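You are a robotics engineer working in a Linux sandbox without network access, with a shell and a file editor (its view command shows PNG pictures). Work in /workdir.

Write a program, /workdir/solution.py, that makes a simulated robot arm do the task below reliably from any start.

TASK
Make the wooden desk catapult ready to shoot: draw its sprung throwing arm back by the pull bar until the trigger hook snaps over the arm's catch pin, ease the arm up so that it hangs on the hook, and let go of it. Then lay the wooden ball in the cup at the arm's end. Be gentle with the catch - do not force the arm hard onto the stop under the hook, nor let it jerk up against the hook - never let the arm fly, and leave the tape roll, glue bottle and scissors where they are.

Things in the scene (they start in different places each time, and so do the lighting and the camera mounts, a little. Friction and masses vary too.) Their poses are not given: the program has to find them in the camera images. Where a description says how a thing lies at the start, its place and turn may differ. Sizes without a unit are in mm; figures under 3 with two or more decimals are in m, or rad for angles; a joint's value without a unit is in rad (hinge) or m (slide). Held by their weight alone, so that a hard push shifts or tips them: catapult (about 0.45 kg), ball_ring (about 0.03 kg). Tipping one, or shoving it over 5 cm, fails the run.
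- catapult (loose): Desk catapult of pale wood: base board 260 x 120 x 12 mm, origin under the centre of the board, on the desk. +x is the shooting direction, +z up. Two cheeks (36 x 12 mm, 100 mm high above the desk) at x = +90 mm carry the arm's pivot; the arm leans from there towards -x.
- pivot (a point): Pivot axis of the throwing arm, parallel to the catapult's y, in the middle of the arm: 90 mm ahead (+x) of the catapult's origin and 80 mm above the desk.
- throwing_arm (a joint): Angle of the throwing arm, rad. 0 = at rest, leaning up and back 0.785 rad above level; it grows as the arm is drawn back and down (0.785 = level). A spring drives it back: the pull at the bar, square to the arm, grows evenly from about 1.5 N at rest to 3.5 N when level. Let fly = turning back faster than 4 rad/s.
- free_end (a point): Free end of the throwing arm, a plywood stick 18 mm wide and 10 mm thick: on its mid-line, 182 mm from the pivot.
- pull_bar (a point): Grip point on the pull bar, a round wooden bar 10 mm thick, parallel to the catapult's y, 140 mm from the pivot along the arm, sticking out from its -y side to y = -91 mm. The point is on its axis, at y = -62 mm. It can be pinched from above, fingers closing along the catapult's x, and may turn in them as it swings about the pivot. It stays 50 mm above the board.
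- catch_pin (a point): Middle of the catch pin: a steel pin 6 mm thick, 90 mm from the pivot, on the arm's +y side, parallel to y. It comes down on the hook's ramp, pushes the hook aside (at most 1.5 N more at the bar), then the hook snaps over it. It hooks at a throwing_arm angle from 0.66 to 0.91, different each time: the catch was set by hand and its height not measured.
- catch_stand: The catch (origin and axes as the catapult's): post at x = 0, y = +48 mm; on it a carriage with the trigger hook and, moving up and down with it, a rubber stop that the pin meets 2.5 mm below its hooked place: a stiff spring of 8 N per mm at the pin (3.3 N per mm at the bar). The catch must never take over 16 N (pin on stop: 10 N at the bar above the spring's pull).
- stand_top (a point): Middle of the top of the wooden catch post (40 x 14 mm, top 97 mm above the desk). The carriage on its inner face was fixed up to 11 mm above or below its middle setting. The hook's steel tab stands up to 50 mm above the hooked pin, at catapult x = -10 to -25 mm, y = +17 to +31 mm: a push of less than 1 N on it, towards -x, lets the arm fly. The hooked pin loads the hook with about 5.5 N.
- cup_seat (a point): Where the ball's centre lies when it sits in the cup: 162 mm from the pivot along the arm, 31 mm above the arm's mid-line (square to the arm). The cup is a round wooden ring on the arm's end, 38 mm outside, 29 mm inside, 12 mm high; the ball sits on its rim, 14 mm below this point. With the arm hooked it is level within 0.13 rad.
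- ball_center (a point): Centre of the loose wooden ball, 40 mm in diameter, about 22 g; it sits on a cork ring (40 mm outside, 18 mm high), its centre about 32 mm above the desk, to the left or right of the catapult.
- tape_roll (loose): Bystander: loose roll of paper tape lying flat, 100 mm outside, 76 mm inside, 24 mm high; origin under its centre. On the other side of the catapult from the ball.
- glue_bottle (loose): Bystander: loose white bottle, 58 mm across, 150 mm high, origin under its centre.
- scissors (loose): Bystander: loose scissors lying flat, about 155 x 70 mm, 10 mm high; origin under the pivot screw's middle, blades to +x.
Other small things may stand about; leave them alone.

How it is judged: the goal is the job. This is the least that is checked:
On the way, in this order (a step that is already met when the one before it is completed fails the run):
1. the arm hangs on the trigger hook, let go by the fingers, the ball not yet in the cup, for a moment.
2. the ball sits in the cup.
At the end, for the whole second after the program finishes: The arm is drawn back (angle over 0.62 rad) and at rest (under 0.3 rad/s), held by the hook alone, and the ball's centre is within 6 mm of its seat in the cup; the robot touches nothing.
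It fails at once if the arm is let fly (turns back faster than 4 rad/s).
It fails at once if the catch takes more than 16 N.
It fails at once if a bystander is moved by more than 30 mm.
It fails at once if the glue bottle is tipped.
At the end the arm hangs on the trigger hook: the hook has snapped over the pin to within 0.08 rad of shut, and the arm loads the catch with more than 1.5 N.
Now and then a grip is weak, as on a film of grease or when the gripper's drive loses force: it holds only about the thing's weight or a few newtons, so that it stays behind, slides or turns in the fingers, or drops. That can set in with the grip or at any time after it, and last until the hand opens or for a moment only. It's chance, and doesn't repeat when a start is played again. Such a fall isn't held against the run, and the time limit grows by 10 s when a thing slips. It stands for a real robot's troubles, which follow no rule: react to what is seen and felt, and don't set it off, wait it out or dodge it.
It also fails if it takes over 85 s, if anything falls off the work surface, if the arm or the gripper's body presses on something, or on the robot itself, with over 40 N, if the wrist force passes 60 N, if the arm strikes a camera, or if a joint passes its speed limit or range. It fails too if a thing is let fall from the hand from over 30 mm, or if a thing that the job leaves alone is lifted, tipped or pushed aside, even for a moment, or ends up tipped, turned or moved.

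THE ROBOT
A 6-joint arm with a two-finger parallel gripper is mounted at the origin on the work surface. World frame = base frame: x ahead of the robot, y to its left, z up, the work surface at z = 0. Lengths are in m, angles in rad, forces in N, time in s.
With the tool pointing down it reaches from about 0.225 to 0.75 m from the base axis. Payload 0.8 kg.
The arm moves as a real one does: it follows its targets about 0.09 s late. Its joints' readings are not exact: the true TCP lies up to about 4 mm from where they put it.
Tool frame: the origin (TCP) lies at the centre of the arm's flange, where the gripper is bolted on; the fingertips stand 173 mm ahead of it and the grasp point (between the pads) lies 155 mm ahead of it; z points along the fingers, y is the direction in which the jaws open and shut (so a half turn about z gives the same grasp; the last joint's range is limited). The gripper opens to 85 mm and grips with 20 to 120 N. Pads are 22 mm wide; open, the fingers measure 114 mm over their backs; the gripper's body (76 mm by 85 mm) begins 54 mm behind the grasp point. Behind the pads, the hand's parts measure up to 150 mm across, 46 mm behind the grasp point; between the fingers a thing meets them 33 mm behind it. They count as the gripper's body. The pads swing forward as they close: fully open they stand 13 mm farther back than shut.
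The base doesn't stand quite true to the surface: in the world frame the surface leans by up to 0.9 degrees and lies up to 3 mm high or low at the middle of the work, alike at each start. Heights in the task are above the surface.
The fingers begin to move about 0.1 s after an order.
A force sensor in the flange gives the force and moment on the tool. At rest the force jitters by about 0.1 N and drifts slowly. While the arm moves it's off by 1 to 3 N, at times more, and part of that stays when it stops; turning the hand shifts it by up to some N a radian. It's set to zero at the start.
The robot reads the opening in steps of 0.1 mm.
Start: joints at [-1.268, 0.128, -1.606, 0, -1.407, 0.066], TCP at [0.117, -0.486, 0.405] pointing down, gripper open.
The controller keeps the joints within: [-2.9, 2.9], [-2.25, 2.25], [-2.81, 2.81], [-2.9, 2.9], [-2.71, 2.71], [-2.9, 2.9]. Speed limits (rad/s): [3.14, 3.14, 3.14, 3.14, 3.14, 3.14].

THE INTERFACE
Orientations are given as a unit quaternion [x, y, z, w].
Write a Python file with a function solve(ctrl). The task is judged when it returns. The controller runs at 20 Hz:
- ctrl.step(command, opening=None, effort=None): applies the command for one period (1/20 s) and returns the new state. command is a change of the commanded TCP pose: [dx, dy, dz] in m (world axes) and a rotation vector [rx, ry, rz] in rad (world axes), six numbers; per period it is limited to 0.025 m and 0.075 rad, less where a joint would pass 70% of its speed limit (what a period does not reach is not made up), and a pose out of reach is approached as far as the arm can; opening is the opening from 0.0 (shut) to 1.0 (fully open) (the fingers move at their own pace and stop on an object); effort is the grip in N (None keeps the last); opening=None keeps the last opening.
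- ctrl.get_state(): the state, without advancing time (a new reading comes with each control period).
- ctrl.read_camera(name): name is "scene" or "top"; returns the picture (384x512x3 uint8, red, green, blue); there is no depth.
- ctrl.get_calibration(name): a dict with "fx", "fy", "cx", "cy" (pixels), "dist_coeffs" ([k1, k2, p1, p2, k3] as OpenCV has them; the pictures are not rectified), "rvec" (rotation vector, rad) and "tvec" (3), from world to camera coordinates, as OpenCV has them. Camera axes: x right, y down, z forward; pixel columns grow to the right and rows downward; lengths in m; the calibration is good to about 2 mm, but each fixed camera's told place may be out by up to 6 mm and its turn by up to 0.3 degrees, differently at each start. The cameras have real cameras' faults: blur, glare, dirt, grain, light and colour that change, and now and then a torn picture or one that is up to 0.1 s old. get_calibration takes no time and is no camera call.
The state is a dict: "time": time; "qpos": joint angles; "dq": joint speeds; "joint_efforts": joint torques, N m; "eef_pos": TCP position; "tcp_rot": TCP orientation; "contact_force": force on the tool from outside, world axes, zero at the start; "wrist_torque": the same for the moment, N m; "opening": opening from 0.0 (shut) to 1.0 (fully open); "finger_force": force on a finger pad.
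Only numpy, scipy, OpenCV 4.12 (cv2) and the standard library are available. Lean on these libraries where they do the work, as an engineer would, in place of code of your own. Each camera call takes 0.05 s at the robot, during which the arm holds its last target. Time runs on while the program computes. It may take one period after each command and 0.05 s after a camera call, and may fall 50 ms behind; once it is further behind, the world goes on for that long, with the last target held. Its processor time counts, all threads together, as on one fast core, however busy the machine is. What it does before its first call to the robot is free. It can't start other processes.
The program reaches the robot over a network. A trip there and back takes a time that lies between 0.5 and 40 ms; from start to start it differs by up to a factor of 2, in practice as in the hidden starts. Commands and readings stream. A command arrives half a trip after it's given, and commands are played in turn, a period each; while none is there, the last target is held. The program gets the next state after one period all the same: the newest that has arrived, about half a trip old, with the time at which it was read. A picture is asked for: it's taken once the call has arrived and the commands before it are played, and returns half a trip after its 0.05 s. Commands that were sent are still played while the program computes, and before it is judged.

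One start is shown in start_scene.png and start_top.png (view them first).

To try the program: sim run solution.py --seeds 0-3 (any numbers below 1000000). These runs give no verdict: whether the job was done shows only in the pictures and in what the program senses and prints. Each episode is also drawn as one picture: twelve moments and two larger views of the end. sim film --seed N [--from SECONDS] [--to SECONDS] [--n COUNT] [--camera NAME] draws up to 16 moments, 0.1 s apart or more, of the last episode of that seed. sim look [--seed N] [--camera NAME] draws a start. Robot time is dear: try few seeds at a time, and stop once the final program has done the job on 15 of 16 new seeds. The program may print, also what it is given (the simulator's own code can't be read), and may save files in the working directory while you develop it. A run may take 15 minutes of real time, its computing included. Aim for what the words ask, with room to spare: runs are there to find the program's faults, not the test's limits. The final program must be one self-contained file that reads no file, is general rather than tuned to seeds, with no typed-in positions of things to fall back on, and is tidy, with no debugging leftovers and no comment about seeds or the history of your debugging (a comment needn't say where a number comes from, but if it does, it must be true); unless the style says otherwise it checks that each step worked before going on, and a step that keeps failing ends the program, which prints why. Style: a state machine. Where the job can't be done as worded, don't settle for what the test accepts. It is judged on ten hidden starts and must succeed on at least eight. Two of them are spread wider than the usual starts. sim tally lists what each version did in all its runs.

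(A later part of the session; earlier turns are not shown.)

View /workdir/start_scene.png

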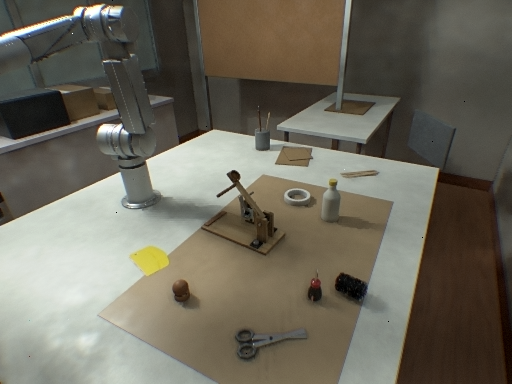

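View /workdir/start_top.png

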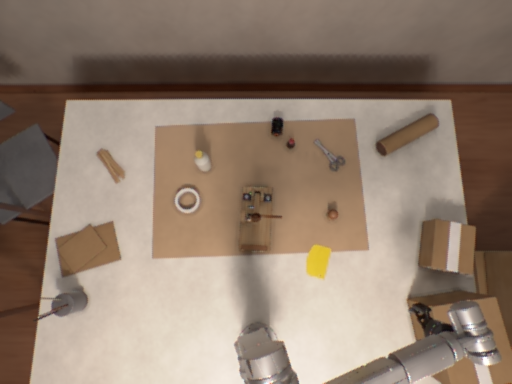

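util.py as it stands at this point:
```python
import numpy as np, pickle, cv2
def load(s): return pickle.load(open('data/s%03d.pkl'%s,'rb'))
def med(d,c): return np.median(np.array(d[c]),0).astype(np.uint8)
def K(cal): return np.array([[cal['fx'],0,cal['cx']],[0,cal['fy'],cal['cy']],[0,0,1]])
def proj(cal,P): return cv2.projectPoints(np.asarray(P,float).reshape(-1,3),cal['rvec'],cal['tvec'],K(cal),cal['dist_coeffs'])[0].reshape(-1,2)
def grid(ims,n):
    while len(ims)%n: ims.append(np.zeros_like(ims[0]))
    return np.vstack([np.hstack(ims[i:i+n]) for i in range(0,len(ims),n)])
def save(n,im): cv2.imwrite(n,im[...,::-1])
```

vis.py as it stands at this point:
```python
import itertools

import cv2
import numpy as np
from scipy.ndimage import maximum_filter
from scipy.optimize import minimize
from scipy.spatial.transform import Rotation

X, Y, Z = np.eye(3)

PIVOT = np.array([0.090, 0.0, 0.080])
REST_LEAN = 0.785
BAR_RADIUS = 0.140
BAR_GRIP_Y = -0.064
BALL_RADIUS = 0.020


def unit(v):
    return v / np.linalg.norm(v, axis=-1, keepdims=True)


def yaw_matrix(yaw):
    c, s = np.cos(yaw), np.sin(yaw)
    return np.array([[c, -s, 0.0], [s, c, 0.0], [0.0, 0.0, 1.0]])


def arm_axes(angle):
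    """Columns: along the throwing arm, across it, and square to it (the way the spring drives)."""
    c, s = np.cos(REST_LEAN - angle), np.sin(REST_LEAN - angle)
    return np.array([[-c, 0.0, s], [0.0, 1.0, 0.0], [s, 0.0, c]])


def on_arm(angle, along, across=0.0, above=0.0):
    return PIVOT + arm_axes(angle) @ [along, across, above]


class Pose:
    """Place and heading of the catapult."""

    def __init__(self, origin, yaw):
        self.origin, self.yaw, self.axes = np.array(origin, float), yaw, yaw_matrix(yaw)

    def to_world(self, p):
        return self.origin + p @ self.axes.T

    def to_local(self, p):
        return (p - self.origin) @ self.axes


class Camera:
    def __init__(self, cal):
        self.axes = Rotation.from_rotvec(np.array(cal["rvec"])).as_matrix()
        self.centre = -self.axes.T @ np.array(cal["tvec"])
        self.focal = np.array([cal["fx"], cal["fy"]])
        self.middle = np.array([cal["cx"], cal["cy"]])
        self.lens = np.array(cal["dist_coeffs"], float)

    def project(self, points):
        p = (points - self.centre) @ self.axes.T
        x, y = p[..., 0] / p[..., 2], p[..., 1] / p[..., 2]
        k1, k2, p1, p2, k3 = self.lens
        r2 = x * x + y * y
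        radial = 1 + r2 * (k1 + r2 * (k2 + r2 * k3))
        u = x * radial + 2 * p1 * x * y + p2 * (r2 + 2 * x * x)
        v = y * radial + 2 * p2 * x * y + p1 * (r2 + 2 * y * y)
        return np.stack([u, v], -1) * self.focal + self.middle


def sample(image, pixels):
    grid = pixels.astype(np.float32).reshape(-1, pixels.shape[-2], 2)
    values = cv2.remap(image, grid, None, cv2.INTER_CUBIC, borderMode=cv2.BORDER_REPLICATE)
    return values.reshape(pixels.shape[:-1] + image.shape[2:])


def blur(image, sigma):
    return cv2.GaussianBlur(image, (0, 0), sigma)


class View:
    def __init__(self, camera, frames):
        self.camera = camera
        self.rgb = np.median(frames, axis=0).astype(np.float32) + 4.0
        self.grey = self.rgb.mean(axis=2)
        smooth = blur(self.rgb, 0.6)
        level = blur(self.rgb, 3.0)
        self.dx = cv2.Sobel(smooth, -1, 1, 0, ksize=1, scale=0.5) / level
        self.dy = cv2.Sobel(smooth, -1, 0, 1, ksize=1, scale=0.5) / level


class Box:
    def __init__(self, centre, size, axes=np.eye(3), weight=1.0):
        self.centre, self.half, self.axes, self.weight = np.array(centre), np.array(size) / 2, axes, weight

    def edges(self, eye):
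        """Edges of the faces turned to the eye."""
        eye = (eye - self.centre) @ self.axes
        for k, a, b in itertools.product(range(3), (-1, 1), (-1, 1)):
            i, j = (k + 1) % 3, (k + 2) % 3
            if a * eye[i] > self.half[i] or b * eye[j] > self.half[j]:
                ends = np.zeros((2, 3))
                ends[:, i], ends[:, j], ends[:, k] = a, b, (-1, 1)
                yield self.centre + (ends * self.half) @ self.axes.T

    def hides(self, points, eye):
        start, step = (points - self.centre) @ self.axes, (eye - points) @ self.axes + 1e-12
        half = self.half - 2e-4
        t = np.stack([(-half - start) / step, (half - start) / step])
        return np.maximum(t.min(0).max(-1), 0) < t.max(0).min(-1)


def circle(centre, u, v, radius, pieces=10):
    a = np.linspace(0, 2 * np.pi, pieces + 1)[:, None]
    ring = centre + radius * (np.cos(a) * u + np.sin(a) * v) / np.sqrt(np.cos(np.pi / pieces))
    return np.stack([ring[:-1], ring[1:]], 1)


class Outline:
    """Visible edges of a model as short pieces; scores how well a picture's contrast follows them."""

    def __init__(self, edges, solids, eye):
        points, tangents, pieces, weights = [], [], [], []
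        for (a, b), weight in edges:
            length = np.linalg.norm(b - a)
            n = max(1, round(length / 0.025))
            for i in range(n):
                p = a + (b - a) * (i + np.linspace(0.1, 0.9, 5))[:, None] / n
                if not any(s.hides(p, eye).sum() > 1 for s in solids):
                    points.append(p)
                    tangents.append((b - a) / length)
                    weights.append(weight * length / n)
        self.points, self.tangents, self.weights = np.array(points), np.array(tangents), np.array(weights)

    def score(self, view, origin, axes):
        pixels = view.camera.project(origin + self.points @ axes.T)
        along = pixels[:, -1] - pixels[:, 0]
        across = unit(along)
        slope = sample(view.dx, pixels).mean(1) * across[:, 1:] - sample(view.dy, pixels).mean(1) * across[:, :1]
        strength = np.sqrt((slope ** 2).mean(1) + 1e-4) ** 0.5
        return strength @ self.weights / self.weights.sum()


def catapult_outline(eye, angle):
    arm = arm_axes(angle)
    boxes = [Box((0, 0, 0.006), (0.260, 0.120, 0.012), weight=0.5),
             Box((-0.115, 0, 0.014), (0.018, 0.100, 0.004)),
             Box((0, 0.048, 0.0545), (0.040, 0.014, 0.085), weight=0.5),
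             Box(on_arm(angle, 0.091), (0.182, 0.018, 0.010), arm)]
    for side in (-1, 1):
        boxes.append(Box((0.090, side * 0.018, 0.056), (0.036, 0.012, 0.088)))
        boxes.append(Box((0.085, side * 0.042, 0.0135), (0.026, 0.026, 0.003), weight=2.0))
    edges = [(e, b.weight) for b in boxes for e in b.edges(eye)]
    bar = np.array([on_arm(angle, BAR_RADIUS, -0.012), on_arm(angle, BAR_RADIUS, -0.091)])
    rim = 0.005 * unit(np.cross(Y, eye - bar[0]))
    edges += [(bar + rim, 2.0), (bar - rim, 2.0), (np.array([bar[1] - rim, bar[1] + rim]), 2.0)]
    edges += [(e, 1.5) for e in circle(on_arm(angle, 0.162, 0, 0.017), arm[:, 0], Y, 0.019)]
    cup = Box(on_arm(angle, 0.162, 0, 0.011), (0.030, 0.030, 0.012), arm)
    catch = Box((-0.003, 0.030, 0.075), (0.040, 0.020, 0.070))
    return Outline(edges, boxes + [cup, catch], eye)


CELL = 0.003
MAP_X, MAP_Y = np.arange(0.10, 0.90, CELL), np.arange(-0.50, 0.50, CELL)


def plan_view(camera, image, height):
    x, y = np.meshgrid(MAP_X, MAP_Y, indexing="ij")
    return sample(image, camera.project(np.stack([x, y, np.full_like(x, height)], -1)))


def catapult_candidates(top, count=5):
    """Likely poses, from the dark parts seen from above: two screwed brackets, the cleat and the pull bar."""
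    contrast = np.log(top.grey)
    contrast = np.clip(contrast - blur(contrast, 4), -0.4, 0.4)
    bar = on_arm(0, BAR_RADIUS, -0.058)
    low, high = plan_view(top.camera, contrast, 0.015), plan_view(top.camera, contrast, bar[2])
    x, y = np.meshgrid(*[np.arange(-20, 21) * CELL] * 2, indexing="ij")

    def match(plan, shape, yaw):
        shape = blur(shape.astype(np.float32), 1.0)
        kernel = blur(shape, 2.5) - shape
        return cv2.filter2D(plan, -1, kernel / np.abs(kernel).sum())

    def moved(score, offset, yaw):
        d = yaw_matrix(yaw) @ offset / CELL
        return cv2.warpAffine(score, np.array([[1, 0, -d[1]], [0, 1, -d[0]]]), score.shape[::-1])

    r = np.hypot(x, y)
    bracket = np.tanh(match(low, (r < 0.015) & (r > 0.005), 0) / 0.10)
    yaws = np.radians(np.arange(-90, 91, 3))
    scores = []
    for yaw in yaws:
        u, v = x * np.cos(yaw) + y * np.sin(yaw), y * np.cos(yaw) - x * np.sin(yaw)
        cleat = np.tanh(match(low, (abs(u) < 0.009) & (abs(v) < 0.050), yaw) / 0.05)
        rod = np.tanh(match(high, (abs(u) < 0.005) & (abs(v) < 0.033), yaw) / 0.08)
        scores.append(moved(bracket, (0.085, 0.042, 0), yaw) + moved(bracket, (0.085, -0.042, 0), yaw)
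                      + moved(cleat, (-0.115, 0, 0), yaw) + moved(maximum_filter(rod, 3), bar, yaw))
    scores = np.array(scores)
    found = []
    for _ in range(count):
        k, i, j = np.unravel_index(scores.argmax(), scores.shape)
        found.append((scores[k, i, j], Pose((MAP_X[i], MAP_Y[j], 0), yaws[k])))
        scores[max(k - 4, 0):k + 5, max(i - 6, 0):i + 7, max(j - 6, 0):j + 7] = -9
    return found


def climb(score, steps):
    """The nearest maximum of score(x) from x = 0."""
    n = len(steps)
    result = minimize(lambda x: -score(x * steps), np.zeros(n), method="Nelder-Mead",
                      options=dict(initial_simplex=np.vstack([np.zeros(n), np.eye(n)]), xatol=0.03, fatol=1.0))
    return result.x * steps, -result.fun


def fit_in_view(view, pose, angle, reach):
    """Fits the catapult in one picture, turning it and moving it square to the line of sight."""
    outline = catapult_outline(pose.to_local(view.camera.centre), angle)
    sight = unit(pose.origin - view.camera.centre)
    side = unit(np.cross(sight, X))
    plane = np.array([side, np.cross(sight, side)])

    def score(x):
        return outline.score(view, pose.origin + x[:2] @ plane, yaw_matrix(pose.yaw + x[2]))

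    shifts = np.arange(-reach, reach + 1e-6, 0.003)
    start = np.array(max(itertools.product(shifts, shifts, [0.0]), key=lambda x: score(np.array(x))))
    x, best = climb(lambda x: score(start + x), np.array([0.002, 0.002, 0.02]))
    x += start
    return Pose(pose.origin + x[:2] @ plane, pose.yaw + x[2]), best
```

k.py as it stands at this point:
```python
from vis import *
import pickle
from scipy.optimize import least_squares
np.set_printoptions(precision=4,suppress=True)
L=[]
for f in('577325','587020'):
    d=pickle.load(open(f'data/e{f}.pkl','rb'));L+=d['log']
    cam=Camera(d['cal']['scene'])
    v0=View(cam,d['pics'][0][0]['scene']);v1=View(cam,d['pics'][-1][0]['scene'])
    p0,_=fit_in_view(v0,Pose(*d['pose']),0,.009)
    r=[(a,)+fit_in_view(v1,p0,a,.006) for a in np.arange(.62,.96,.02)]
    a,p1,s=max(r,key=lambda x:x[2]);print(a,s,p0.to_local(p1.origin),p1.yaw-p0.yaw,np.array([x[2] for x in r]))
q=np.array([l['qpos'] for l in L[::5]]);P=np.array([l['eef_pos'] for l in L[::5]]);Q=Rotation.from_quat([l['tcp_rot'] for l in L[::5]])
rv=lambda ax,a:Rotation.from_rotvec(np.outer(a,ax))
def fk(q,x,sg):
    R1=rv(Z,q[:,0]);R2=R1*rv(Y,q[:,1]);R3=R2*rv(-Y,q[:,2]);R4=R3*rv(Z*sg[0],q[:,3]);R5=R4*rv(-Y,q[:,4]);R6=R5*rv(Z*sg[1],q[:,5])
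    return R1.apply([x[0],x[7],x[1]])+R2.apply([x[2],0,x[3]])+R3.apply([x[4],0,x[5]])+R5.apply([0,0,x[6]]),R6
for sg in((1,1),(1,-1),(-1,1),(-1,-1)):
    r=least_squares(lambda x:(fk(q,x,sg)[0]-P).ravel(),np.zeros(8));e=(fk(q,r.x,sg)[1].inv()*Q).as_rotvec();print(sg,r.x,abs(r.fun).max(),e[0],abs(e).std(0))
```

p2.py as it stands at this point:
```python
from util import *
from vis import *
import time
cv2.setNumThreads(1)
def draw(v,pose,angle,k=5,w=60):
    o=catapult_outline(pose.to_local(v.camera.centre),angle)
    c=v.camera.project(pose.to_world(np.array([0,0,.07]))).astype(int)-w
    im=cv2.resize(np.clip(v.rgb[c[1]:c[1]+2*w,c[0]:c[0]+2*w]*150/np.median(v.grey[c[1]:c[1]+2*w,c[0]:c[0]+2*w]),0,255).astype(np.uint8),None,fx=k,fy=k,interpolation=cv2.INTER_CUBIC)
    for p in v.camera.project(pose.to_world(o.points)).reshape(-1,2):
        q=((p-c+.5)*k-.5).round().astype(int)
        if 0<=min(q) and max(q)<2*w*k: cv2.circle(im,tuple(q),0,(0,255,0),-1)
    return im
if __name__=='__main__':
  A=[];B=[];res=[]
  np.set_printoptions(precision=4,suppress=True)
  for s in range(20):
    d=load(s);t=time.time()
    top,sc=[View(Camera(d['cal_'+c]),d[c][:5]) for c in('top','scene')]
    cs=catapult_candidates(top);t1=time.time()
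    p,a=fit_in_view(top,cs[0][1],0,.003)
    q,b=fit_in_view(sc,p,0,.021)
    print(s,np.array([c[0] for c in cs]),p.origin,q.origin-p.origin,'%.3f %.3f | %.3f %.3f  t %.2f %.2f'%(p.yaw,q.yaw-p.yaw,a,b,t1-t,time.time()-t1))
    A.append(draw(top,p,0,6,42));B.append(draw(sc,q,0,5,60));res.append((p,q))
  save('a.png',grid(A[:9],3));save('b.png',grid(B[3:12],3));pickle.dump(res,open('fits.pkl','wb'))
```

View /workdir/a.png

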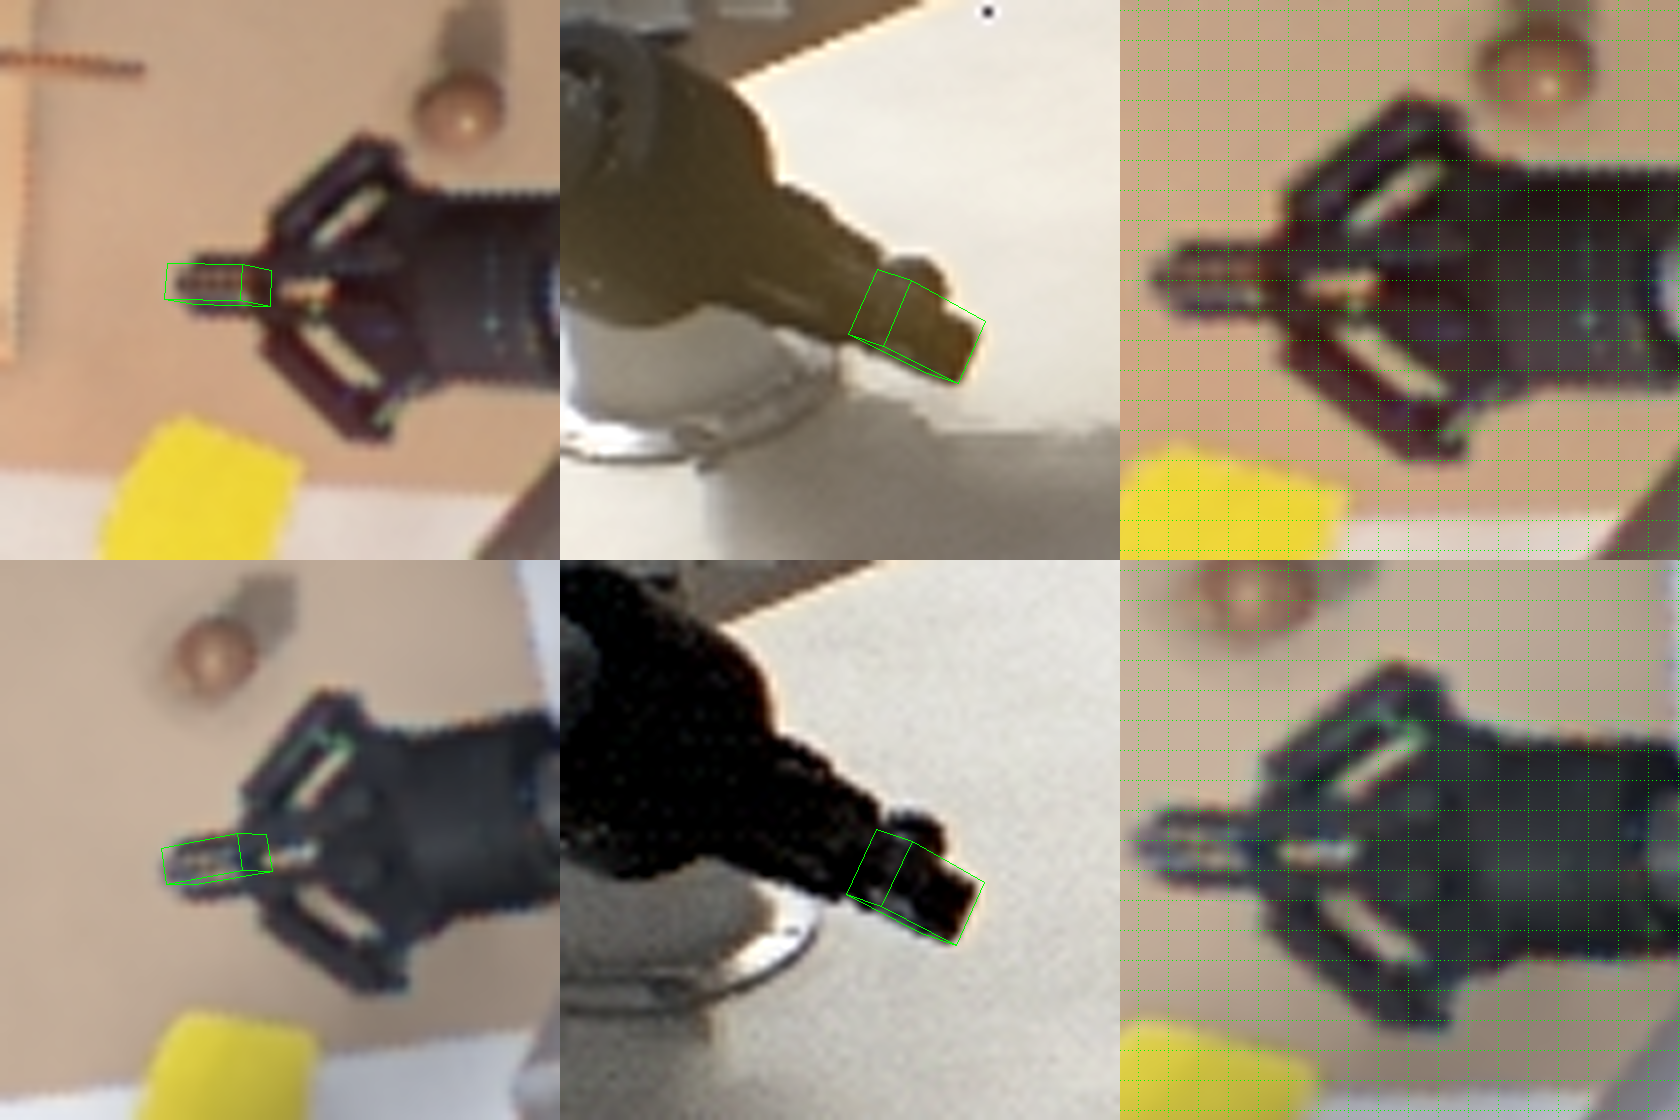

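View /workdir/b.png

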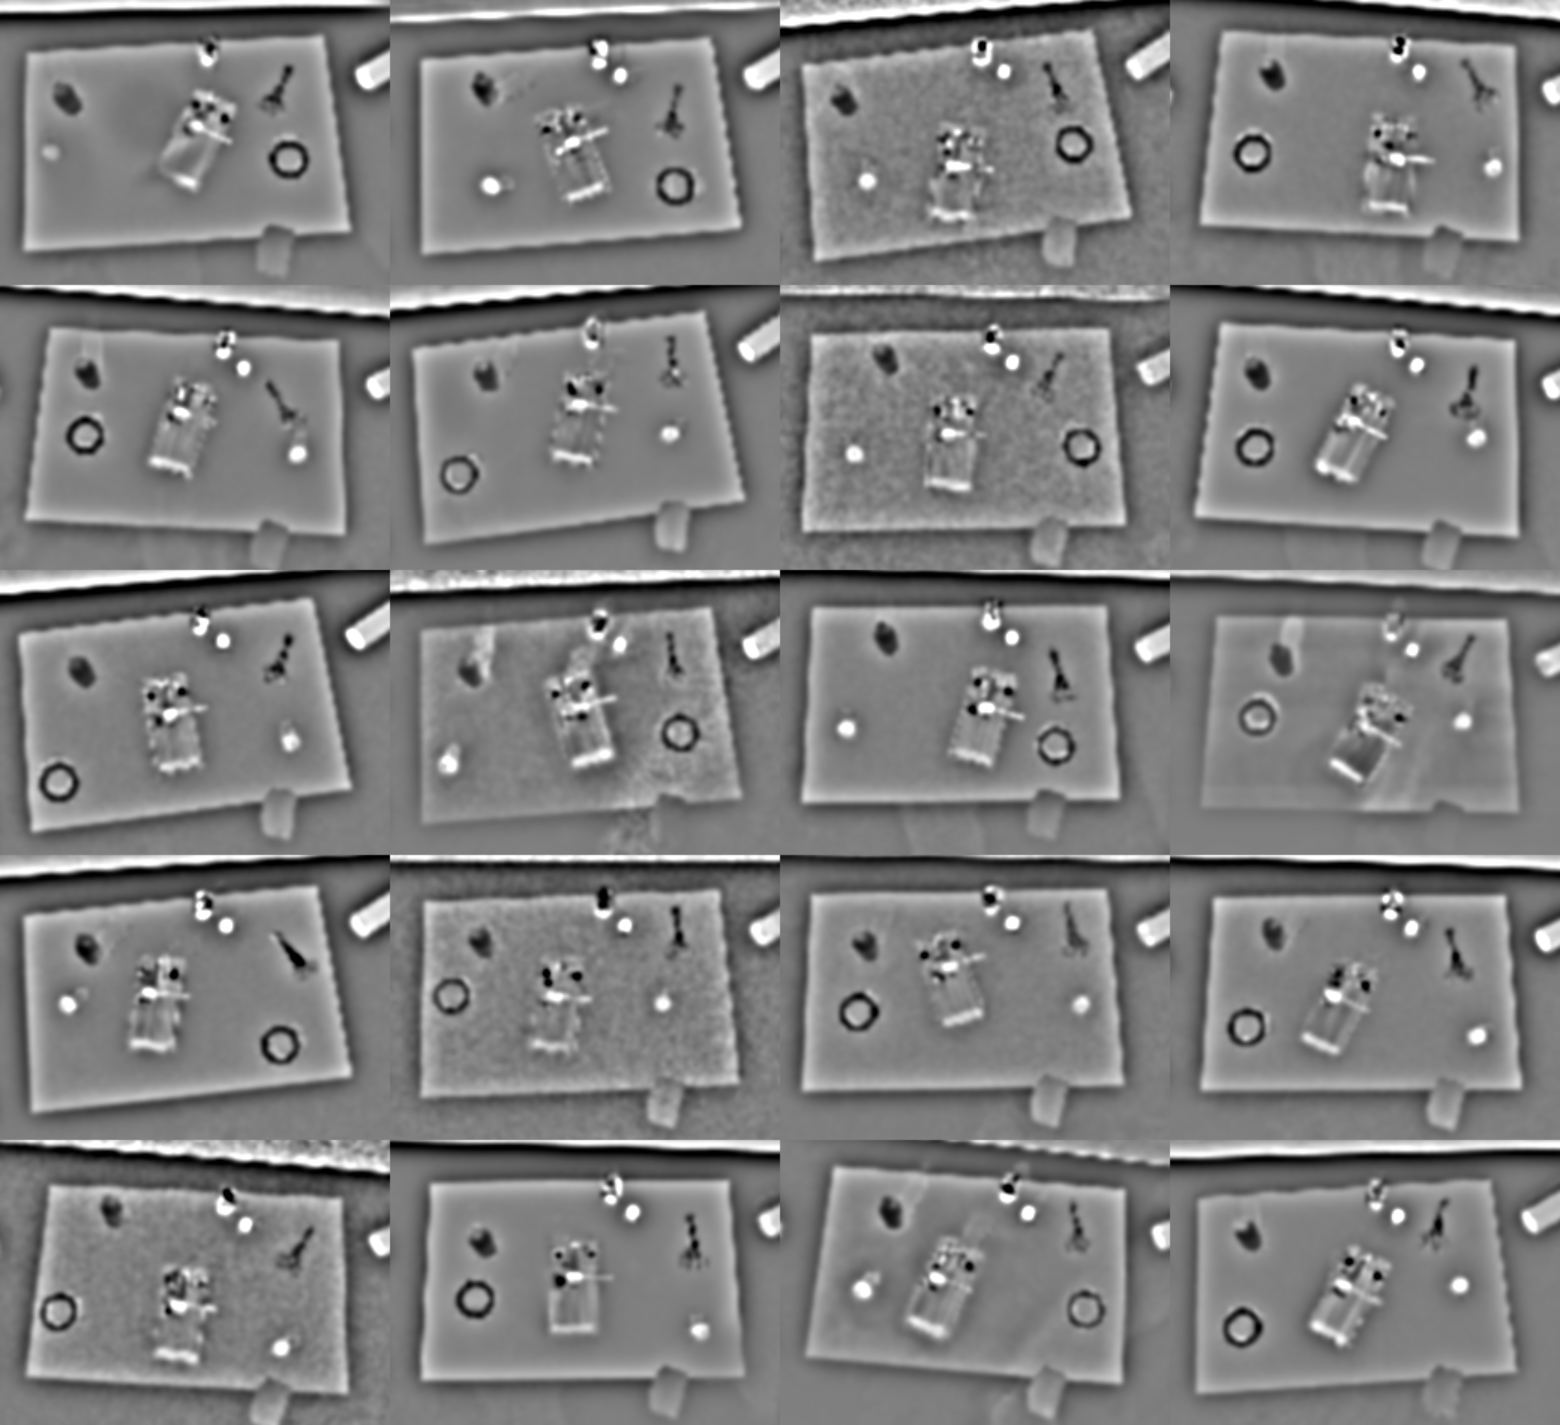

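```bash
cd /workdir; cat > p3.py <<'E'
from util import *
from vis import *
import vis
np.set_printoptions(precision=4,suppress=True)
res=pickle.load(open('fits.pkl','rb'))
V=[]
for s in range(19):
    if s==16: continue
    d=load(s)
    for c,p in zip(('top','scene'),res[s]): V.append((c,View(Camera(d['cal_'+c]),d[c]),p))
# lean
T={'top':[],'scene':[]}
for c,v,p in V:
    o=catapult_outline(p.to_local(v.camera.centre),0);sight=unit(p.origin-v.camera.centre);side=unit(np.cross(sight,X));pl=np.array([side,np.cross(sight,side)])
    x,b=climb(lambda x:o.score(v,p.origin+x[:2]@pl,Rotation.from_rotvec(x[2:]).as_matrix()@p.axes),np.array([.001,.001,.01,.01,.01]))
    T[c].append(x[2:])
for c in T: print(c,np.mean(T[c],0),np.std(T[c],0))
def part(mk,x0,st):
    def sc(x):
        t=0
        for c,v,p in V:
            eye=p.to_local(v.camera.centre);B=mk(x0+x)
            o=Outline([(e,1) for b in B for e in b.edges(eye)],B,eye);t+=o.score(v,p.origin,p.axes)
        return t
    x,b=climb(sc,st);print(x0+x,sc(x*0),b)
part(lambda x:[Box((x[0],0,.012+x[3]/2),(x[1],x[2],x[3]))],np.array([-.115,.018,.1,.004]),np.ones(4)*.002)
part(lambda x:[Box((x[0],s*x[1],.0135),(x[2],x[3],.003)) for s in(-1,1)],np.array([.085,.042,.026,.026]),np.ones(4)*.002)
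part(lambda x:[Box((.09,s*x[0],.056),(.036,.012,.088)) for s in(-1,1)],np.array([.018]),np.ones(1)*.002)
E
python3 p3.py
```

```text
top [-0.0058  0.0042 -0.0018] [0.0149 0.0098 0.0048]
scene [-0.0072 -0.0023  0.0015] [0.0061 0.003  0.0029]
[-0.1161  0.022   0.1008  0.0013] 11.231228320925442 12.036164900925783
[0.0845 0.0426 0.0305 0.0304] 13.471035351508762 14.392601793965806
[0.0182] 12.733628359485099 12.752645251800242
```

```bash
cd /workdir; cat > part1.py <<'E'
"""Cocks the desk catapult by its pull bar and lays the ball in its cup.

The catapult and the ball are found by fitting their outlines in both cameras. The cameras' mounting
errors are taken out by looking at the robot's own fingers. The catch is found by feel. The job
itself is the state machine in class Job.
"""
import itertools
from collections import Counter

import cv2
import numpy as np
from scipy.ndimage import maximum_filter
from scipy.optimize import minimize
from scipy.spatial.transform import Rotation

X, Y, Z = np.eye(3)
PERIOD = 0.05

# Catapult, in its own frame.
PIVOT = np.array([0.090, 0.0, 0.080])
REST_LEAN = 0.785
BAR_REACH = 0.140
BAR_GRIP_Y = -0.064
BAR_THICKNESS = 0.010
CUP_REACH = 0.162
SEAT_HEIGHT = 0.031
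HOOK_RANGE = (0.66, 0.91)
STOP_GAP = 0.028            # rad, from the hooked arm down to the rubber stop

# Ball and cork ring.
BALL_RADIUS = 0.020
BALL_ON_RING = 0.032
RING_HEIGHT = 0.018

# Hand.
FULL_OPENING = 0.085
HOLD_POINT = 0.161          # things are held this far ahead of the flange
FINGERTIP = 0.173

# Channel weights under which a thing is darker than what lies behind it.
BLACK = np.array([1.0, 1.0, 1.0]) / 3
BROWN = np.array([-0.8, 1.0, 0.0])


# ---------------------------------------------------------------- geometry

def unit(v):
    return v / np.linalg.norm(v, axis=-1, keepdims=True)


def yaw_matrix(yaw):
    return Rotation.from_rotvec(yaw * Z).as_matrix()


def square_to(direction):
    """Two unit vectors square to a direction and to each other."""
    side = unit(np.cross(direction, X))
    return np.array([side, unit(np.cross(direction, side))])


def circle(centre, plane, radius, count):
    a = np.linspace(0, 2 * np.pi, count, endpoint=False)
    return centre + radius * np.column_stack([np.cos(a), np.sin(a)]) @ plane


def arm_axes(angle):
    """Columns: along the throwing arm, across it, and square to it (the way the spring drives)."""
    c, s = np.cos(REST_LEAN - angle), np.sin(REST_LEAN - angle)
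    return np.array([[-c, 0.0, s], [0.0, 1.0, 0.0], [s, 0.0, c]])


def on_arm(angle, along, across=0.0, above=0.0):
    return PIVOT + arm_axes(angle) @ [along, across, above]


def spring_pull(angle):
    return 1.5 + 2.0 * angle / REST_LEAN


class Catapult:
    """The catapult's place, heading and arm angle."""

    def __init__(self, origin, yaw, angle=0.0):
        self.origin, self.yaw, self.angle = np.array(origin, float), yaw, angle
        self.axes = yaw_matrix(yaw)

    def to_world(self, p):
        return self.origin + p @ self.axes.T

    def to_local(self, p):
        return (p - self.origin) @ self.axes

    def bar(self, angle):
        return self.to_world(on_arm(angle, BAR_REACH, BAR_GRIP_Y))

    def seat(self):
        return self.to_world(on_arm(self.angle, CUP_REACH, 0.0, SEAT_HEIGHT))

    def distance(self, p):
        """Distance of a point from the base board, seen from above."""
        return np.linalg.norm(np.maximum(np.abs(self.to_local(p)[:2]) - (0.130, 0.060), 0))


class Box:
    def __init__(self, centre, size, axes=np.eye(3), weight=1.0):
        self.centre, self.half, self.axes, self.weight = np.array(centre), np.array(size) / 2, axes, weight

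    def points(self, signs):
        return self.centre + (signs * self.half) @ self.axes.T

    def corners(self):
        return self.points(np.array(list(itertools.product((-1, 1), repeat=3))))

    def edges(self, eye):
        """Edges of the faces that are turned to the eye."""
        eye = (eye - self.centre) @ self.axes
        for k, a, b in itertools.product(range(3), (-1, 1), (-1, 1)):
            i, j = (k + 1) % 3, (k + 2) % 3
            if a * eye[i] > self.half[i] or b * eye[j] > self.half[j]:
                ends = np.zeros((2, 3))
                ends[:, i], ends[:, j], ends[:, k] = a, b, (-1, 1)
                yield self.points(ends)

    def hides(self, points, eye):
        start, step = (points - self.centre) @ self.axes, (eye - points) @ self.axes + 1e-12
        half = self.half - 2e-4
        t = np.stack([(-half - start) / step, (half - start) / step])
        return np.maximum(t.min(0).max(-1), 0) < t.max(0).min(-1)


# ---------------------------------------------------------------- vision

def blur(image, sigma):
    return cv2.GaussianBlur(image, (0, 0), sigma)


def sample(image, pixels):
    grid = pixels.astype(np.float32).reshape(-1, pixels.shape[-2], 2)
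    values = cv2.remap(image, grid, None, cv2.INTER_CUBIC, borderMode=cv2.BORDER_REPLICATE)
    return values.reshape(pixels.shape[:-1] + image.shape[2:])


def climb(score, start, steps):
    """The maximum of score nearest to start: its place and its value."""
    n = len(steps)
    simplex = np.vstack([np.zeros(n), np.eye(n)])
    result = minimize(lambda x: -score(start + x * steps), np.zeros(n), method="Nelder-Mead",
                      options=dict(initial_simplex=simplex, xatol=0.03, fatol=1.0))
    return start + result.x * steps, -result.fun


class Camera:
    def __init__(self, cal):
        self.axes = Rotation.from_rotvec(np.array(cal["rvec"])).as_matrix()
        self.centre = -self.axes.T @ np.array(cal["tvec"])
        self.matrix = np.array([[cal["fx"], 0, cal["cx"]], [0, cal["fy"], cal["cy"]], [0, 0, 1.0]])
        self.lens = np.array(cal["dist_coeffs"], float)

    def project(self, points):
        """As cv2.projectPoints, but without the Jacobian that makes it too slow for the fits."""
        p = (points - self.centre) @ self.axes.T
        x, y = p[..., 0] / p[..., 2], p[..., 1] / p[..., 2]
        k1, k2, p1, p2, k3 = self.lens
        r2 = x * x + y * y
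        radial = 1 + r2 * (k1 + r2 * (k2 + r2 * k3))
        u = x * radial + 2 * p1 * x * y + p2 * (r2 + 2 * x * x)
        v = y * radial + 2 * p2 * x * y + p1 * (r2 + 2 * y * y)
        return np.stack([u, v], -1) * self.matrix.diagonal()[:2] + self.matrix[:2, 2]

    def ray(self, pixel):
        x, y = cv2.undistortPoints(np.array([[pixel]], float), self.matrix, self.lens).ravel()
        return unit(np.array([x, y, 1.0]) @ self.axes)

    def at_height(self, point, height):
        """The point on the line of sight through point that has the given height."""
        sight = point - self.centre
        return self.centre + sight * (height - self.centre[2]) / sight[2]


def triangulate(cameras, points):
    """Where the cameras' lines of sight through the points meet, and by how much they miss."""
    planes = [square_to(p - c.centre) for c, p in zip(cameras, points)]
    a, b = np.vstack(planes), np.concatenate([plane @ p for plane, p in zip(planes, points)])
    meeting = np.linalg.lstsq(a, b, rcond=None)[0]
    return meeting, np.sqrt(2) * np.linalg.norm(a @ meeting - b)


class View:
    """The median of a few frames, and its colour gradients relative to the local brightness."""

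    def __init__(self, camera, frames):
        self.camera = camera
        self.rgb = np.median(frames, axis=0).astype(np.float32) + 4.0
        smooth, level = blur(self.rgb, 0.6), blur(self.rgb, 3.0)
        self.dx = cv2.Sobel(smooth, -1, 1, 0, ksize=1, scale=0.5) / level
        self.dy = cv2.Sobel(smooth, -1, 0, 1, ksize=1, scale=0.5) / level

    def contrast(self, tint, sigma):
        """How much darker each pixel is than its surroundings, under the given channel weights."""
        level = (np.log(self.rgb) @ tint).astype(np.float32)
        return blur(level, sigma) - level


class Wireframe:
    """The catapult's visible edges in short pieces; scores how well a picture's contrast follows them."""

    def __init__(self, view, catapult):
        self.view = view
        eye, angle = catapult.to_local(view.camera.centre), catapult.angle
        arm = arm_axes(angle)
        boxes = [Box((0, 0, 0.006), (0.260, 0.120, 0.012), weight=0.5),             # board
                 Box((-0.116, 0, 0.0135), (0.021, 0.100, 0.003)),                   # rear cleat
                 Box((0, 0.048, 0.0545), (0.040, 0.014, 0.085), weight=0.5),        # catch post
                 Box(on_arm(angle, 0.091), (0.182, 0.018, 0.010), arm)]             # throwing arm
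        for side in (-1, 1):                                                        # cheeks and brackets
            boxes.append(Box((0.090, side * 0.018, 0.056), (0.036, 0.012, 0.088)))
            boxes.append(Box((0.085, side * 0.0425, 0.0135), (0.030, 0.030, 0.003), weight=2.0))
        edges = [(edge, box.weight) for box in boxes for edge in box.edges(eye)]
        bar = np.array([on_arm(angle, BAR_REACH, -0.012), on_arm(angle, BAR_REACH, -0.091)])
        flank = BAR_THICKNESS / 2 * unit(np.cross(Y, eye - bar[0]))
        edges += [(edge, 2.0) for edge in (bar + flank, bar - flank, (bar[1] - flank, bar[1] + flank))]
        rim = circle(on_arm(angle, CUP_REACH, 0, 0.017), arm.T[:2], 0.0195, 10)
        edges += [(edge, 1.5) for edge in zip(rim, np.roll(rim, 1, axis=0))]
        boxes += [Box(on_arm(angle, CUP_REACH, 0, 0.011), (0.030, 0.030, 0.012), arm),   # cup
                  Box((-0.003, 0.030, 0.075), (0.040, 0.020, 0.070))]                    # carriage

        pieces, weights = [], []
        for (a, b), weight in edges:
            seen = np.linalg.norm(np.cross(b - a, unit(eye - a)))
            n = max(1, round(seen / 0.025))
            pieces += [a + (b - a) * (i + np.linspace(0.1, 0.9, 5))[:, None] / n for i in range(n)]
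            weights += [weight * seen / n] * n
        pieces = np.array(pieces)
        visible = np.any([box.hides(pieces, eye) for box in boxes], axis=0).sum(1) <= 1
        self.pieces, self.weights = pieces[visible], np.array(weights)[visible]

    def score(self, origin, yaw):
        pixels = self.view.camera.project(origin + self.pieces @ yaw_matrix(yaw).T)
        along = unit(pixels[:, -1] - pixels[:, 0])
        slope = (sample(self.view.dx, pixels).mean(1) * along[:, 1:]
                 - sample(self.view.dy, pixels).mean(1) * along[:, :1])
        return np.average(((slope ** 2).mean(1) + 1e-4) ** 0.25, weights=self.weights)


def fit_catapult_in(view, guess, reach):
    """Fits the catapult in one view by turning it and moving it square to the line of sight."""
    frame = Wireframe(view, guess)
    plane = square_to(guess.origin - view.camera.centre)

    def score(x):
        return frame.score(guess.origin + x[:2] @ plane, x[2])

    shifts = np.arange(-reach, reach + 1e-6, 0.003)
    start = max(np.array(list(itertools.product(shifts, shifts, [guess.yaw]))), key=score)
    x, best = climb(score, start, np.array([0.002, 0.002, 0.02]))
    return Catapult(guess.origin + x[:2] @ plane, x[2], guess.angle), best


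def fit_catapult(top, scene, guess, reach):
    """Fits the catapult in both views; returns it and how clearly the scene view shows it there."""
    above, _ = fit_catapult_in(top, guess, reach)
    aside, score = fit_catapult_in(scene, above, reach)
    origin, _ = triangulate([top.camera, scene.camera], [above.origin, aside.origin])
    return Catapult(origin, 0.3 * above.yaw + 0.7 * aside.yaw, guess.angle), score


def fit_arm_angle(scene, catapult):
    """The arm angle that best explains the scene view."""
    placed, _ = fit_catapult_in(scene, catapult, 0.003)

    def score(angle):
        return Wireframe(scene, Catapult(placed.origin, placed.yaw, angle)).score(placed.origin, placed.yaw)

    coarse = max(np.arange(0.0, 1.0, 0.025), key=score)
    return max(coarse + np.arange(-0.02, 0.021, 0.005), key=score)


def catapult_candidates(top, count=6):
    """Likely poses, from the parts that stand out from above: brackets, rear cleat and pull bar."""
    cell = 0.004
    map_x, map_y = np.arange(0.10, 0.92, cell), np.arange(-0.52, 0.52, cell)
    x, y = np.meshgrid(*[np.arange(-16, 17) * cell] * 2, indexing="ij")

    def plan(tint, height):
        grid = np.stack(np.meshgrid(map_x, map_y, height, indexing="ij"), -1)[:, :, 0]
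        return sample(np.clip(top.contrast(tint, 4), -0.4, 0.4), top.camera.project(grid))

    def match(picture, shape, scale):
        shape = blur(shape.astype(np.float32), 0.7)
        kernel = shape - blur(shape, 2.0)
        return np.tanh(cv2.filter2D(picture, -1, kernel / np.abs(kernel).sum()) / scale)

    def moved(score, offset, yaw):
        d = yaw_matrix(yaw) @ offset / cell
        return cv2.warpAffine(score, np.array([[1, 0, -d[1]], [0, 1, -d[0]]]), score.shape[::-1])

    bar = on_arm(0.0, BAR_REACH, -0.058)
    low, high = plan(BLACK + 2 * BROWN, 0.015), plan(BLACK + 2 * BROWN, bar[2])
    r = np.hypot(x, y)
    bracket = match(plan(X, 0.015), (r > 0.006) & (r < 0.017), 0.07)
    yaws = np.radians(np.arange(-180, 180, 4))
    scores = np.empty((len(yaws),) + bracket.shape, np.float32)
    half = len(yaws) // 2
    for k in range(half):
        u, v = np.moveaxis(np.stack([x, y], -1) @ yaw_matrix(yaws[k])[:2, :2], -1, 0)
        cleat = match(low, (abs(u) < 0.010) & (abs(v) < 0.050), 0.06)
        rod = maximum_filter(match(high, (abs(u) < 0.005) & (abs(v) < 0.033), 0.09), 3)
        parts = [(bracket, (0.085, 0.0425, 0)), (bracket, (0.085, -0.0425, 0)), (cleat, (-0.116, 0, 0)), (rod, bar)]
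        for i in (k, k + half):
            scores[i] = sum(moved(score, offset, yaws[i]) for score, offset in parts)
    for _ in range(count):
        k, i, j = np.unravel_index(scores.argmax(), scores.shape)
        yield Catapult((map_x[i], map_y[j], 0.0), yaws[k])
        scores[max(k - 3, 0):k + 4, max(i - 5, 0):i + 6, max(j - 5, 0):j + 6] = -np.inf


def fit_silhouette(view, anchor, parts, fillers, tint, reach):
    """Slides the outline of convex parts (point sets) over a view, up to reach pixels.

    Outline that falls within another part or a filler is left out. Returns where the anchor point
    is seen, at its expected distance from the camera, and the contrast along the outline.
    """
    camera = view.camera
    hulls = [cv2.convexHull(camera.project(p).astype(np.float32))[:, 0] for p in parts + fillers]
    pixels, normals = [], []
    for hull in hulls[:len(parts)]:
        closed = np.vstack([hull, hull[:1]])
        run = np.r_[0, np.cumsum(np.linalg.norm(np.diff(closed, axis=0), axis=1))]
        for s in np.arange(0, run[-1], 0.7):
            k = np.searchsorted(run, s, side="right") - 1
            along = unit(closed[k + 1] - closed[k])
            p = closed[k] + along * (s - run[k])
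            if all(cv2.pointPolygonTest(h, tuple(map(float, p)), True) < -0.3 for h in hulls if h is not hull):
                pixels.append(p)
                normals.append((along[1], -along[0]))
    if len(pixels) < 10:
        return anchor, 0.0
    pixels, normals = np.array(pixels), np.array(normals)

    def score(shift):
        at = pixels + shift[..., None, :]
        slope = sample(view.dx, at) @ tint * normals[:, 0] + sample(view.dy, at) @ tint * normals[:, 1]
        return (slope / (slope ** 2 + 0.03 ** 2) ** 0.25).mean(-1)

    shifts = np.array(list(itertools.product(np.arange(-reach, reach + 0.1, 0.5), repeat=2)))
    shift, best = climb(score, shifts[score(shifts).argmax()], np.array([0.3, 0.3]))
    seen = camera.centre + camera.ray(camera.project(anchor) + shift) * np.linalg.norm(anchor - camera.centre)
    return seen, best


def shut_hand():
    """The shut hand in the tool frame: parts with a clean outline, and fillers for the rest."""
    parts = [Box((0, 0, FINGERTIP - 0.019), (0.022, 0.015, 0.038)), Box((0, 0, 0.149), (0.020, 0.026, 0.034))]
    for side in (-1, 1):
        parts.append(Box((0, side * 0.040, 0.1015), (0.020, 0.014, 0.056),
                         Rotation.from_rotvec(side * 0.66 * X).as_matrix()))
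    body = np.vstack([circle(z * Z, np.array([X, Y]), 0.040, 12) for z in (0.0, 0.075)])
    fillers = [body, Box((0, 0, 0.105), (0.039, 0.060, 0.060)).corners(),
               Box((0, 0, 0.070), (0.030, 0.130, 0.024)).corners()]
    return [p.corners() for p in parts], fillers


def fit_hand(view, flange, rotation):
    """How far from its told place a view shows the shut hand, and how clearly."""
    parts, fillers = ([flange + rotation.apply(p) for p in group] for group in shut_hand())
    anchor = flange + rotation.apply(HOLD_POINT * Z)
    seen, score = fit_silhouette(view, anchor, parts, fillers, BLACK, 7)
    return seen - anchor, score


def fit_ball_in(view, centre, reach, on_ring=False, fillers=()):
    shape = circle(centre, square_to(centre - view.camera.centre), BALL_RADIUS, 32)
    if on_ring:
        ring = [circle(centre + (z - BALL_ON_RING) * Z, np.array([X, Y]), BALL_RADIUS, 32) for z in (0, RING_HEIGHT)]
        shape = np.vstack([shape] + ring)
    return fit_silhouette(view, centre, [shape], list(fillers), BROWN, reach)
E
cat > p4.py <<'E'
from util import *
from part1 import *
import time
cv2.setNumThreads(1)
np.set_printoptions(precision=4,suppress=True,linewidth=200)
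for f in('577325','587020'):
    d=pickle.load(open(f'data/e{f}.pkl','rb'))
    fr,st,tag=d['pics'][1]
    for c in fr: print(c,fit_hand(View(Camera(d['cal'][c]),fr[c]),st['eef_pos'],Rotation.from_quat(st['tcp_rot'])))
    v=View(Camera(d['cal']['scene']),d['pics'][-1][0]['scene']);print(fit_arm_angle(v,Catapult(*d['pose'],.88)))
for s in range(20):
    d=load(s);t=time.time()
    top,sc=[View(Camera(d['cal_'+c]),d[c][:5]) for c in('top','scene')]
    cs=list(catapult_candidates(top));t1=time.time()
    p,a=fit_catapult_in(top,cs[0],.003);q,b=fit_catapult_in(sc,p,.021)
    print(s,p.origin,'%.3f %.3f | %.3f %.3f  t %.2f %.2f'%(p.yaw,q.yaw-p.yaw,a,b,t1-t,time.time()-t1),np.array([fit_catapult(top,sc,c,.015)[1] for c in cs[1:3]]))
    sc.camera.centre-=q.origin-p.origin
    c=blur(top.contrast(BROWN,8),1.5);pk=np.argwhere((c==maximum_filter(c,9))&(c>.02));out=[]
    L=np.log(top.rgb);L=blur(L,1.5)-np.log(cv2.medianBlur(top.rgb.clip(0,255).astype(np.uint8),31))
    for v,u in pk:
        P=top.camera.at_height(top.camera.centre+top.camera.ray((u,v)),.032)
        if not .2<np.hypot(*P[:2])<.8 or P[0]<0 or p.distance(P)<.04: continue
        A,sa=fit_ball_in(top,P,2,True);A=top.camera.at_height(A,.032);B,sb=fit_ball_in(sc,A,3,True)
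        M,miss=triangulate([top.camera,sc.camera],[A,B]);out.append((sa,sb,c[v,u],M,miss,L[v,u]))
    for o in sorted(out,key=lambda o:-o[0]-o[1])[:3]: print('     %.3f %.3f %.3f'%o[:3],o[3],'%.4f'%o[4],o[5])
E
python3 p4.py
```

```text
top (array([-0.0003, -0.0022,  0.0004]), np.float64(0.5389098527782327))
scene (array([0., 0., 0.]), 0.0)
0.88
top (array([-0.0033,  0.0028, -0.0009]), np.float64(0.5032838052516355))
scene (array([0., 0., 0.]), 0.0)
0.895
0 [ 0.609  -0.0405  0.0002] -0.483 0.001 | 0.298 0.404  t 1.36 0.29 [0.1875 0.2292]
     0.124 0.284 0.064 [0.5786 0.3506 0.0324] 0.0007 [-0.0972 -0.152  -0.1382]
     0.156 0.146 0.117 [ 0.5326 -0.2949  0.0328] 0.0105 [-0.4035 -0.4247 -0.3636]
     0.135 0.141 0.127 [0.3293 0.5694 0.0272] 0.0084 [-0.0707 -0.296  -0.5065]
1 [0.5687 0.0182 0.0001] 0.304 0.011 | 0.328 0.468  t 1.31 0.30 [0.4673 0.3464]
     0.266 0.184 0.276 [0.4831 0.2393 0.0322] 0.0008 [-0.5105 -0.7498 -0.711 ]
     0.238 0.208 0.352 [ 0.7782 -0.1264  0.0363] 0.0017 [-0.208  -0.5939 -0.4575]
     0.091 0.224 0.068 [ 0.3235  0.4057 -0.0047] 0.0133 [-0.0742 -0.1861 -0.3123]
2 [ 0.5231  0.0233 -0.0001] -0.203 -0.003 | 0.333 0.471  t 1.39 0.34 [0.2201 0.4724]
     0.236 0.262 0.190 [0.5182 0.2641 0.0315] 0.0013 [-0.421  -0.5909 -0.6424]
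     0.167 0.129 0.114 [ 0.5588 -0.3152  0.0366] 0.0087 [-0.3805 -0.4122 -0.3737]
     0.118 0.152 0.111 [0.429  0.6742 0.033 ] 0.0077 [-0.084  -0.0897 -0.0796]
3 [ 0.5253 -0.0845  0.0002] 0.006 -0.004 | 0.341 0.451  t 1.35 0.35 [0.4501 0.3781]
     0.246 0.324 0.209 [ 0.5383 -0.3613  0.0352] 0.0032 [-0.4939 -0.6532 -0.7342]
     0.167 0.171 0.131 [0.1308 0.743  0.0402] 0.0239 [-0.1354 -0.2398 -0.2896]
     0.166 0.171 0.162 [0.1309 0.743  0.0404] 0.0240 [-0.4901 -0.6159 -0.5594]
4 [0.6041 0.0181 0.0001] -0.219 -0.005 | 0.307 0.457  t 1.35 0.26 [0.2815 0.457 ]
     0.239 0.315 0.182 [ 0.5472 -0.3001  0.0325] 0.0002 [-0.3211 -0.496  -0.5544]
     0.232 0.220 0.342 [ 0.7757 -0.1388  0.0393] 0.0003 [-0.1476 -0.5187 -0.3826]
     0.105 0.321 0.085 [ 0.3418  0.4188 -0.0338] 0.0257 [-0.1    -0.2135 -0.3824]
5 [ 0.6199 -0.0229  0.0001] -0.272 -0.008 | 0.357 0.471  t 0.95 0.24 [0.2785 0.4631]
     0.225 0.378 0.155 [ 0.5445 -0.2605  0.0332] 0.0016 [-0.363  -0.4938 -0.5292]
     0.054 0.343 0.031 [0.4501 0.2576 0.0404] 0.0024 [-0.1428 -0.1424 -0.0948]
     0.140 0.129 0.125 [0.4714 0.3196 0.04  ] 0.0003 [-0.5123 -0.5395 -0.4128]
6 [0.5618 0.0254 0.0003] -0.025 0.004 | 0.329 0.379  t 0.88 0.21 [0.3806 0.1992]
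     0.249 0.268 0.145 [0.5183 0.2853 0.0325] 0.0004 [-0.2229 -0.3647 -0.4527]
     0.226 0.205 0.395 [ 0.7802 -0.1383  0.0414] 0.0037 [-0.3732 -0.7669 -0.664 ]
     0.090 0.272 0.078 [0.3342 0.365  0.009 ] 0.0131 [-0.0635 -0.0877 -0.1082]
7 [ 0.5798  0.0165 -0.    ] -0.381 0.000 | 0.347 0.471  t 1.12 0.26 [0.4716 0.295 ]
     0.256 0.322 0.197 [ 0.597  -0.3153  0.0345] 0.0008 [-0.399  -0.5672 -0.68  ]
     0.114 0.346 0.096 [0.3411 0.4044 0.0013] 0.0213 [-0.1365 -0.2661 -0.3974]
     0.233 0.226 0.373 [ 0.7802 -0.1366  0.0388] 0.0062 [-0.2152 -0.6086 -0.4676]
8 [ 0.5716  0.0223 -0.0001] 0.096 -0.005 | 0.356 0.421  t 1.13 0.22 [0.3397 0.22  ]
     0.221 0.271 0.192 [ 0.4871 -0.2918  0.0346] 0.0015 [-0.4946 -0.6354 -0.7086]
     0.231 0.217 0.429 [ 0.7829 -0.1413  0.0428] 0.0048 [-0.3425 -0.776  -0.6316]
     0.117 0.304 0.093 [0.3271 0.3896 0.0073] 0.0187 [-0.1597 -0.2978 -0.4323]
9 [ 0.5916 -0.0099 -0.0001] 0.235 0.004 | 0.305 0.436  t 0.95 0.25 [0.4377 0.3364]
     0.171 0.313 0.222 [0.4866 0.3357 0.0417] 0.0069 [-0.3624 -0.5745 -0.6434]
     0.043 0.328 0.027 [ 0.3299  0.4013 -0.0341] 0.0346 [ 0.0031 -0.0528 -0.1757]
     0.032 0.305 0.021 [0.3596 0.2955 0.0131] 0.0299 [ 0.0009 -0.0097 -0.0136]
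10 [ 0.5654 -0.0661 -0.0003] -0.266 -0.000 | 0.321 0.424  t 1.23 0.30 [0.2396 0.4234]
     0.226 0.290 0.178 [0.5167 0.3072 0.0309] 0.0018 [-0.3328 -0.4987 -0.5916]
     0.062 0.340 0.054 [ 0.3312  0.271  -0.0063] 0.0181 [-0.0045 -0.0056  0.0119]
     0.065 0.334 0.052 [0.3476 0.2136 0.022 ] 0.0194 [0.0047 0.0065 0.018 ]
11 [ 0.5312 -0.0274 -0.0001] -0.503 -0.011 | 0.291 0.523  t 1.11 0.21 [0.5221 0.2423]
     0.228 0.352 0.133 [ 0.5834 -0.2824  0.0328] 0.0009 [-0.1398 -0.2699 -0.2922]
     0.193 0.241 0.256 [ 0.7761 -0.1361  0.0385] 0.0039 [-0.0744 -0.3393 -0.2374]
     0.128 0.164 0.104 [0.1255 0.7426 0.0456] 0.0272 [-0.2417 -0.3308 -0.3919]
12 [ 0.5874  0.0775 -0.0002] -0.180 0.006 | 0.319 0.358  t 0.97 0.23 [0.2144 0.1824]
     0.257 0.181 0.235 [0.5967 0.3146 0.0276] 0.0005 [-0.5854 -0.7671 -0.8471]
     0.122 0.152 0.104 [0.4283 0.6687 0.0315] 0.0033 [-0.0396 -0.0368 -0.0544]
     0.136 0.128 0.125 [0.3267 0.5728 0.0203] 0.0079 [-0.097  -0.3207 -0.5105]
13 [0.5721 0.0517 0.    ] -0.131 -0.007 | 0.297 0.437  t 1.22 0.29 [0.2224 0.4381]
     0.216 0.347 0.138 [ 0.5722 -0.2341  0.0354] 0.0004 [-0.1532 -0.3014 -0.3399]
     0.111 0.286 0.082 [0.3386 0.401  0.0103] 0.0039 [-0.1671 -0.2787 -0.406 ]
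     0.020 0.270 0.021 [0.3775 0.3258 0.0499] 0.0172 [-0.0005 -0.018  -0.0225]
14 [ 0.6261  0.0404 -0.0004] 0.345 0.000 | 0.304 0.457  t 1.27 0.28 [0.2579 0.2415]
     0.210 0.383 0.156 [ 0.5583 -0.3203  0.0337] 0.0015 [-0.2558 -0.3954 -0.4495]
     0.234 0.225 0.346 [ 0.7804 -0.132   0.0402] 0.0043 [-0.1108 -0.4883 -0.3821]
     0.062 0.265 0.062 [0.432  0.3965 0.0122] 0.0301 [-0.095  -0.0988 -0.0977]
15 [0.5574 0.0622 0.0002] -0.410 -0.001 | 0.291 0.438  t 1.28 0.34 [0.233  0.2391]
     0.242 0.309 0.182 [ 0.4849 -0.3145  0.0349] 0.0003 [-0.2627 -0.4367 -0.5201]
     0.249 0.210 0.346 [ 0.781  -0.1334  0.0379] 0.0016 [-0.3113 -0.6635 -0.514 ]
     0.101 0.256 0.085 [0.3418 0.4014 0.0334] 0.0233 [-0.1306 -0.2502 -0.3677]
16 [0.5216 0.0145 0.0003] -0.026 -0.014 | 0.319 0.313  t 1.25 0.30 [0.2635 0.3146]
     0.241 0.201 0.159 [ 0.4491 -0.2608  0.0348] 0.0008 [-0.3067 -0.4537 -0.5157]
     0.250 0.136 0.354 [ 0.7824 -0.1423  0.0358] 0.0024 [-0.2544 -0.6198 -0.4208]
     0.139 0.112 0.113 [0.4351 0.593  0.0274] 0.0062 [-0.0842 -0.2795 -0.5   ]
17 [0.5731 0.0242 0.0002] 0.011 -0.001 | 0.325 0.422  t 0.90 0.19 [0.2656 0.4149]
     0.216 0.298 0.218 [ 0.4564 -0.3159  0.0327] 0.0025 [-0.4794 -0.6505 -0.7325]
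     0.253 0.225 0.412 [ 0.7761 -0.1289  0.0376] 0.0018 [-0.1704 -0.6264 -0.4746]
     0.132 0.144 0.129 [0.3162 0.5741 0.0241] 0.0063 [-0.3046 -0.4866 -0.7257]
18 [0.5539 0.0752 0.0003] -0.299 0.017 | 0.273 0.429  t 1.84 0.52 [0.2459 0.2414]
     0.248 0.288 0.209 [0.5173 0.294  0.0292] 0.0053 [-0.3513 -0.5563 -0.6577]
     0.252 0.216 0.366 [ 0.7828 -0.1336  0.0398] 0.0002 [-0.1327 -0.5354 -0.3543]
     0.071 0.291 0.051 [0.3434 0.3921 0.0434] 0.0149 [-0.0304 -0.1229 -0.2586]
19 [0.5727 0.0123 0.0001] -0.510 0.008 | 0.297 0.438  t 1.29 0.37 [0.2448 0.2141]
     0.257 0.317 0.184 [ 0.5907 -0.2908  0.035 ] 0.0006 [-0.281  -0.4538 -0.4997]
     0.091 0.345 0.066 [0.3285 0.3973 0.001 ] 0.0198 [-0.1032 -0.1969 -0.3524]
     0.104 0.183 0.120 [0.1735 0.689  0.0326] 0.0193 [-0.3372 -0.3654 -0.3543]
```

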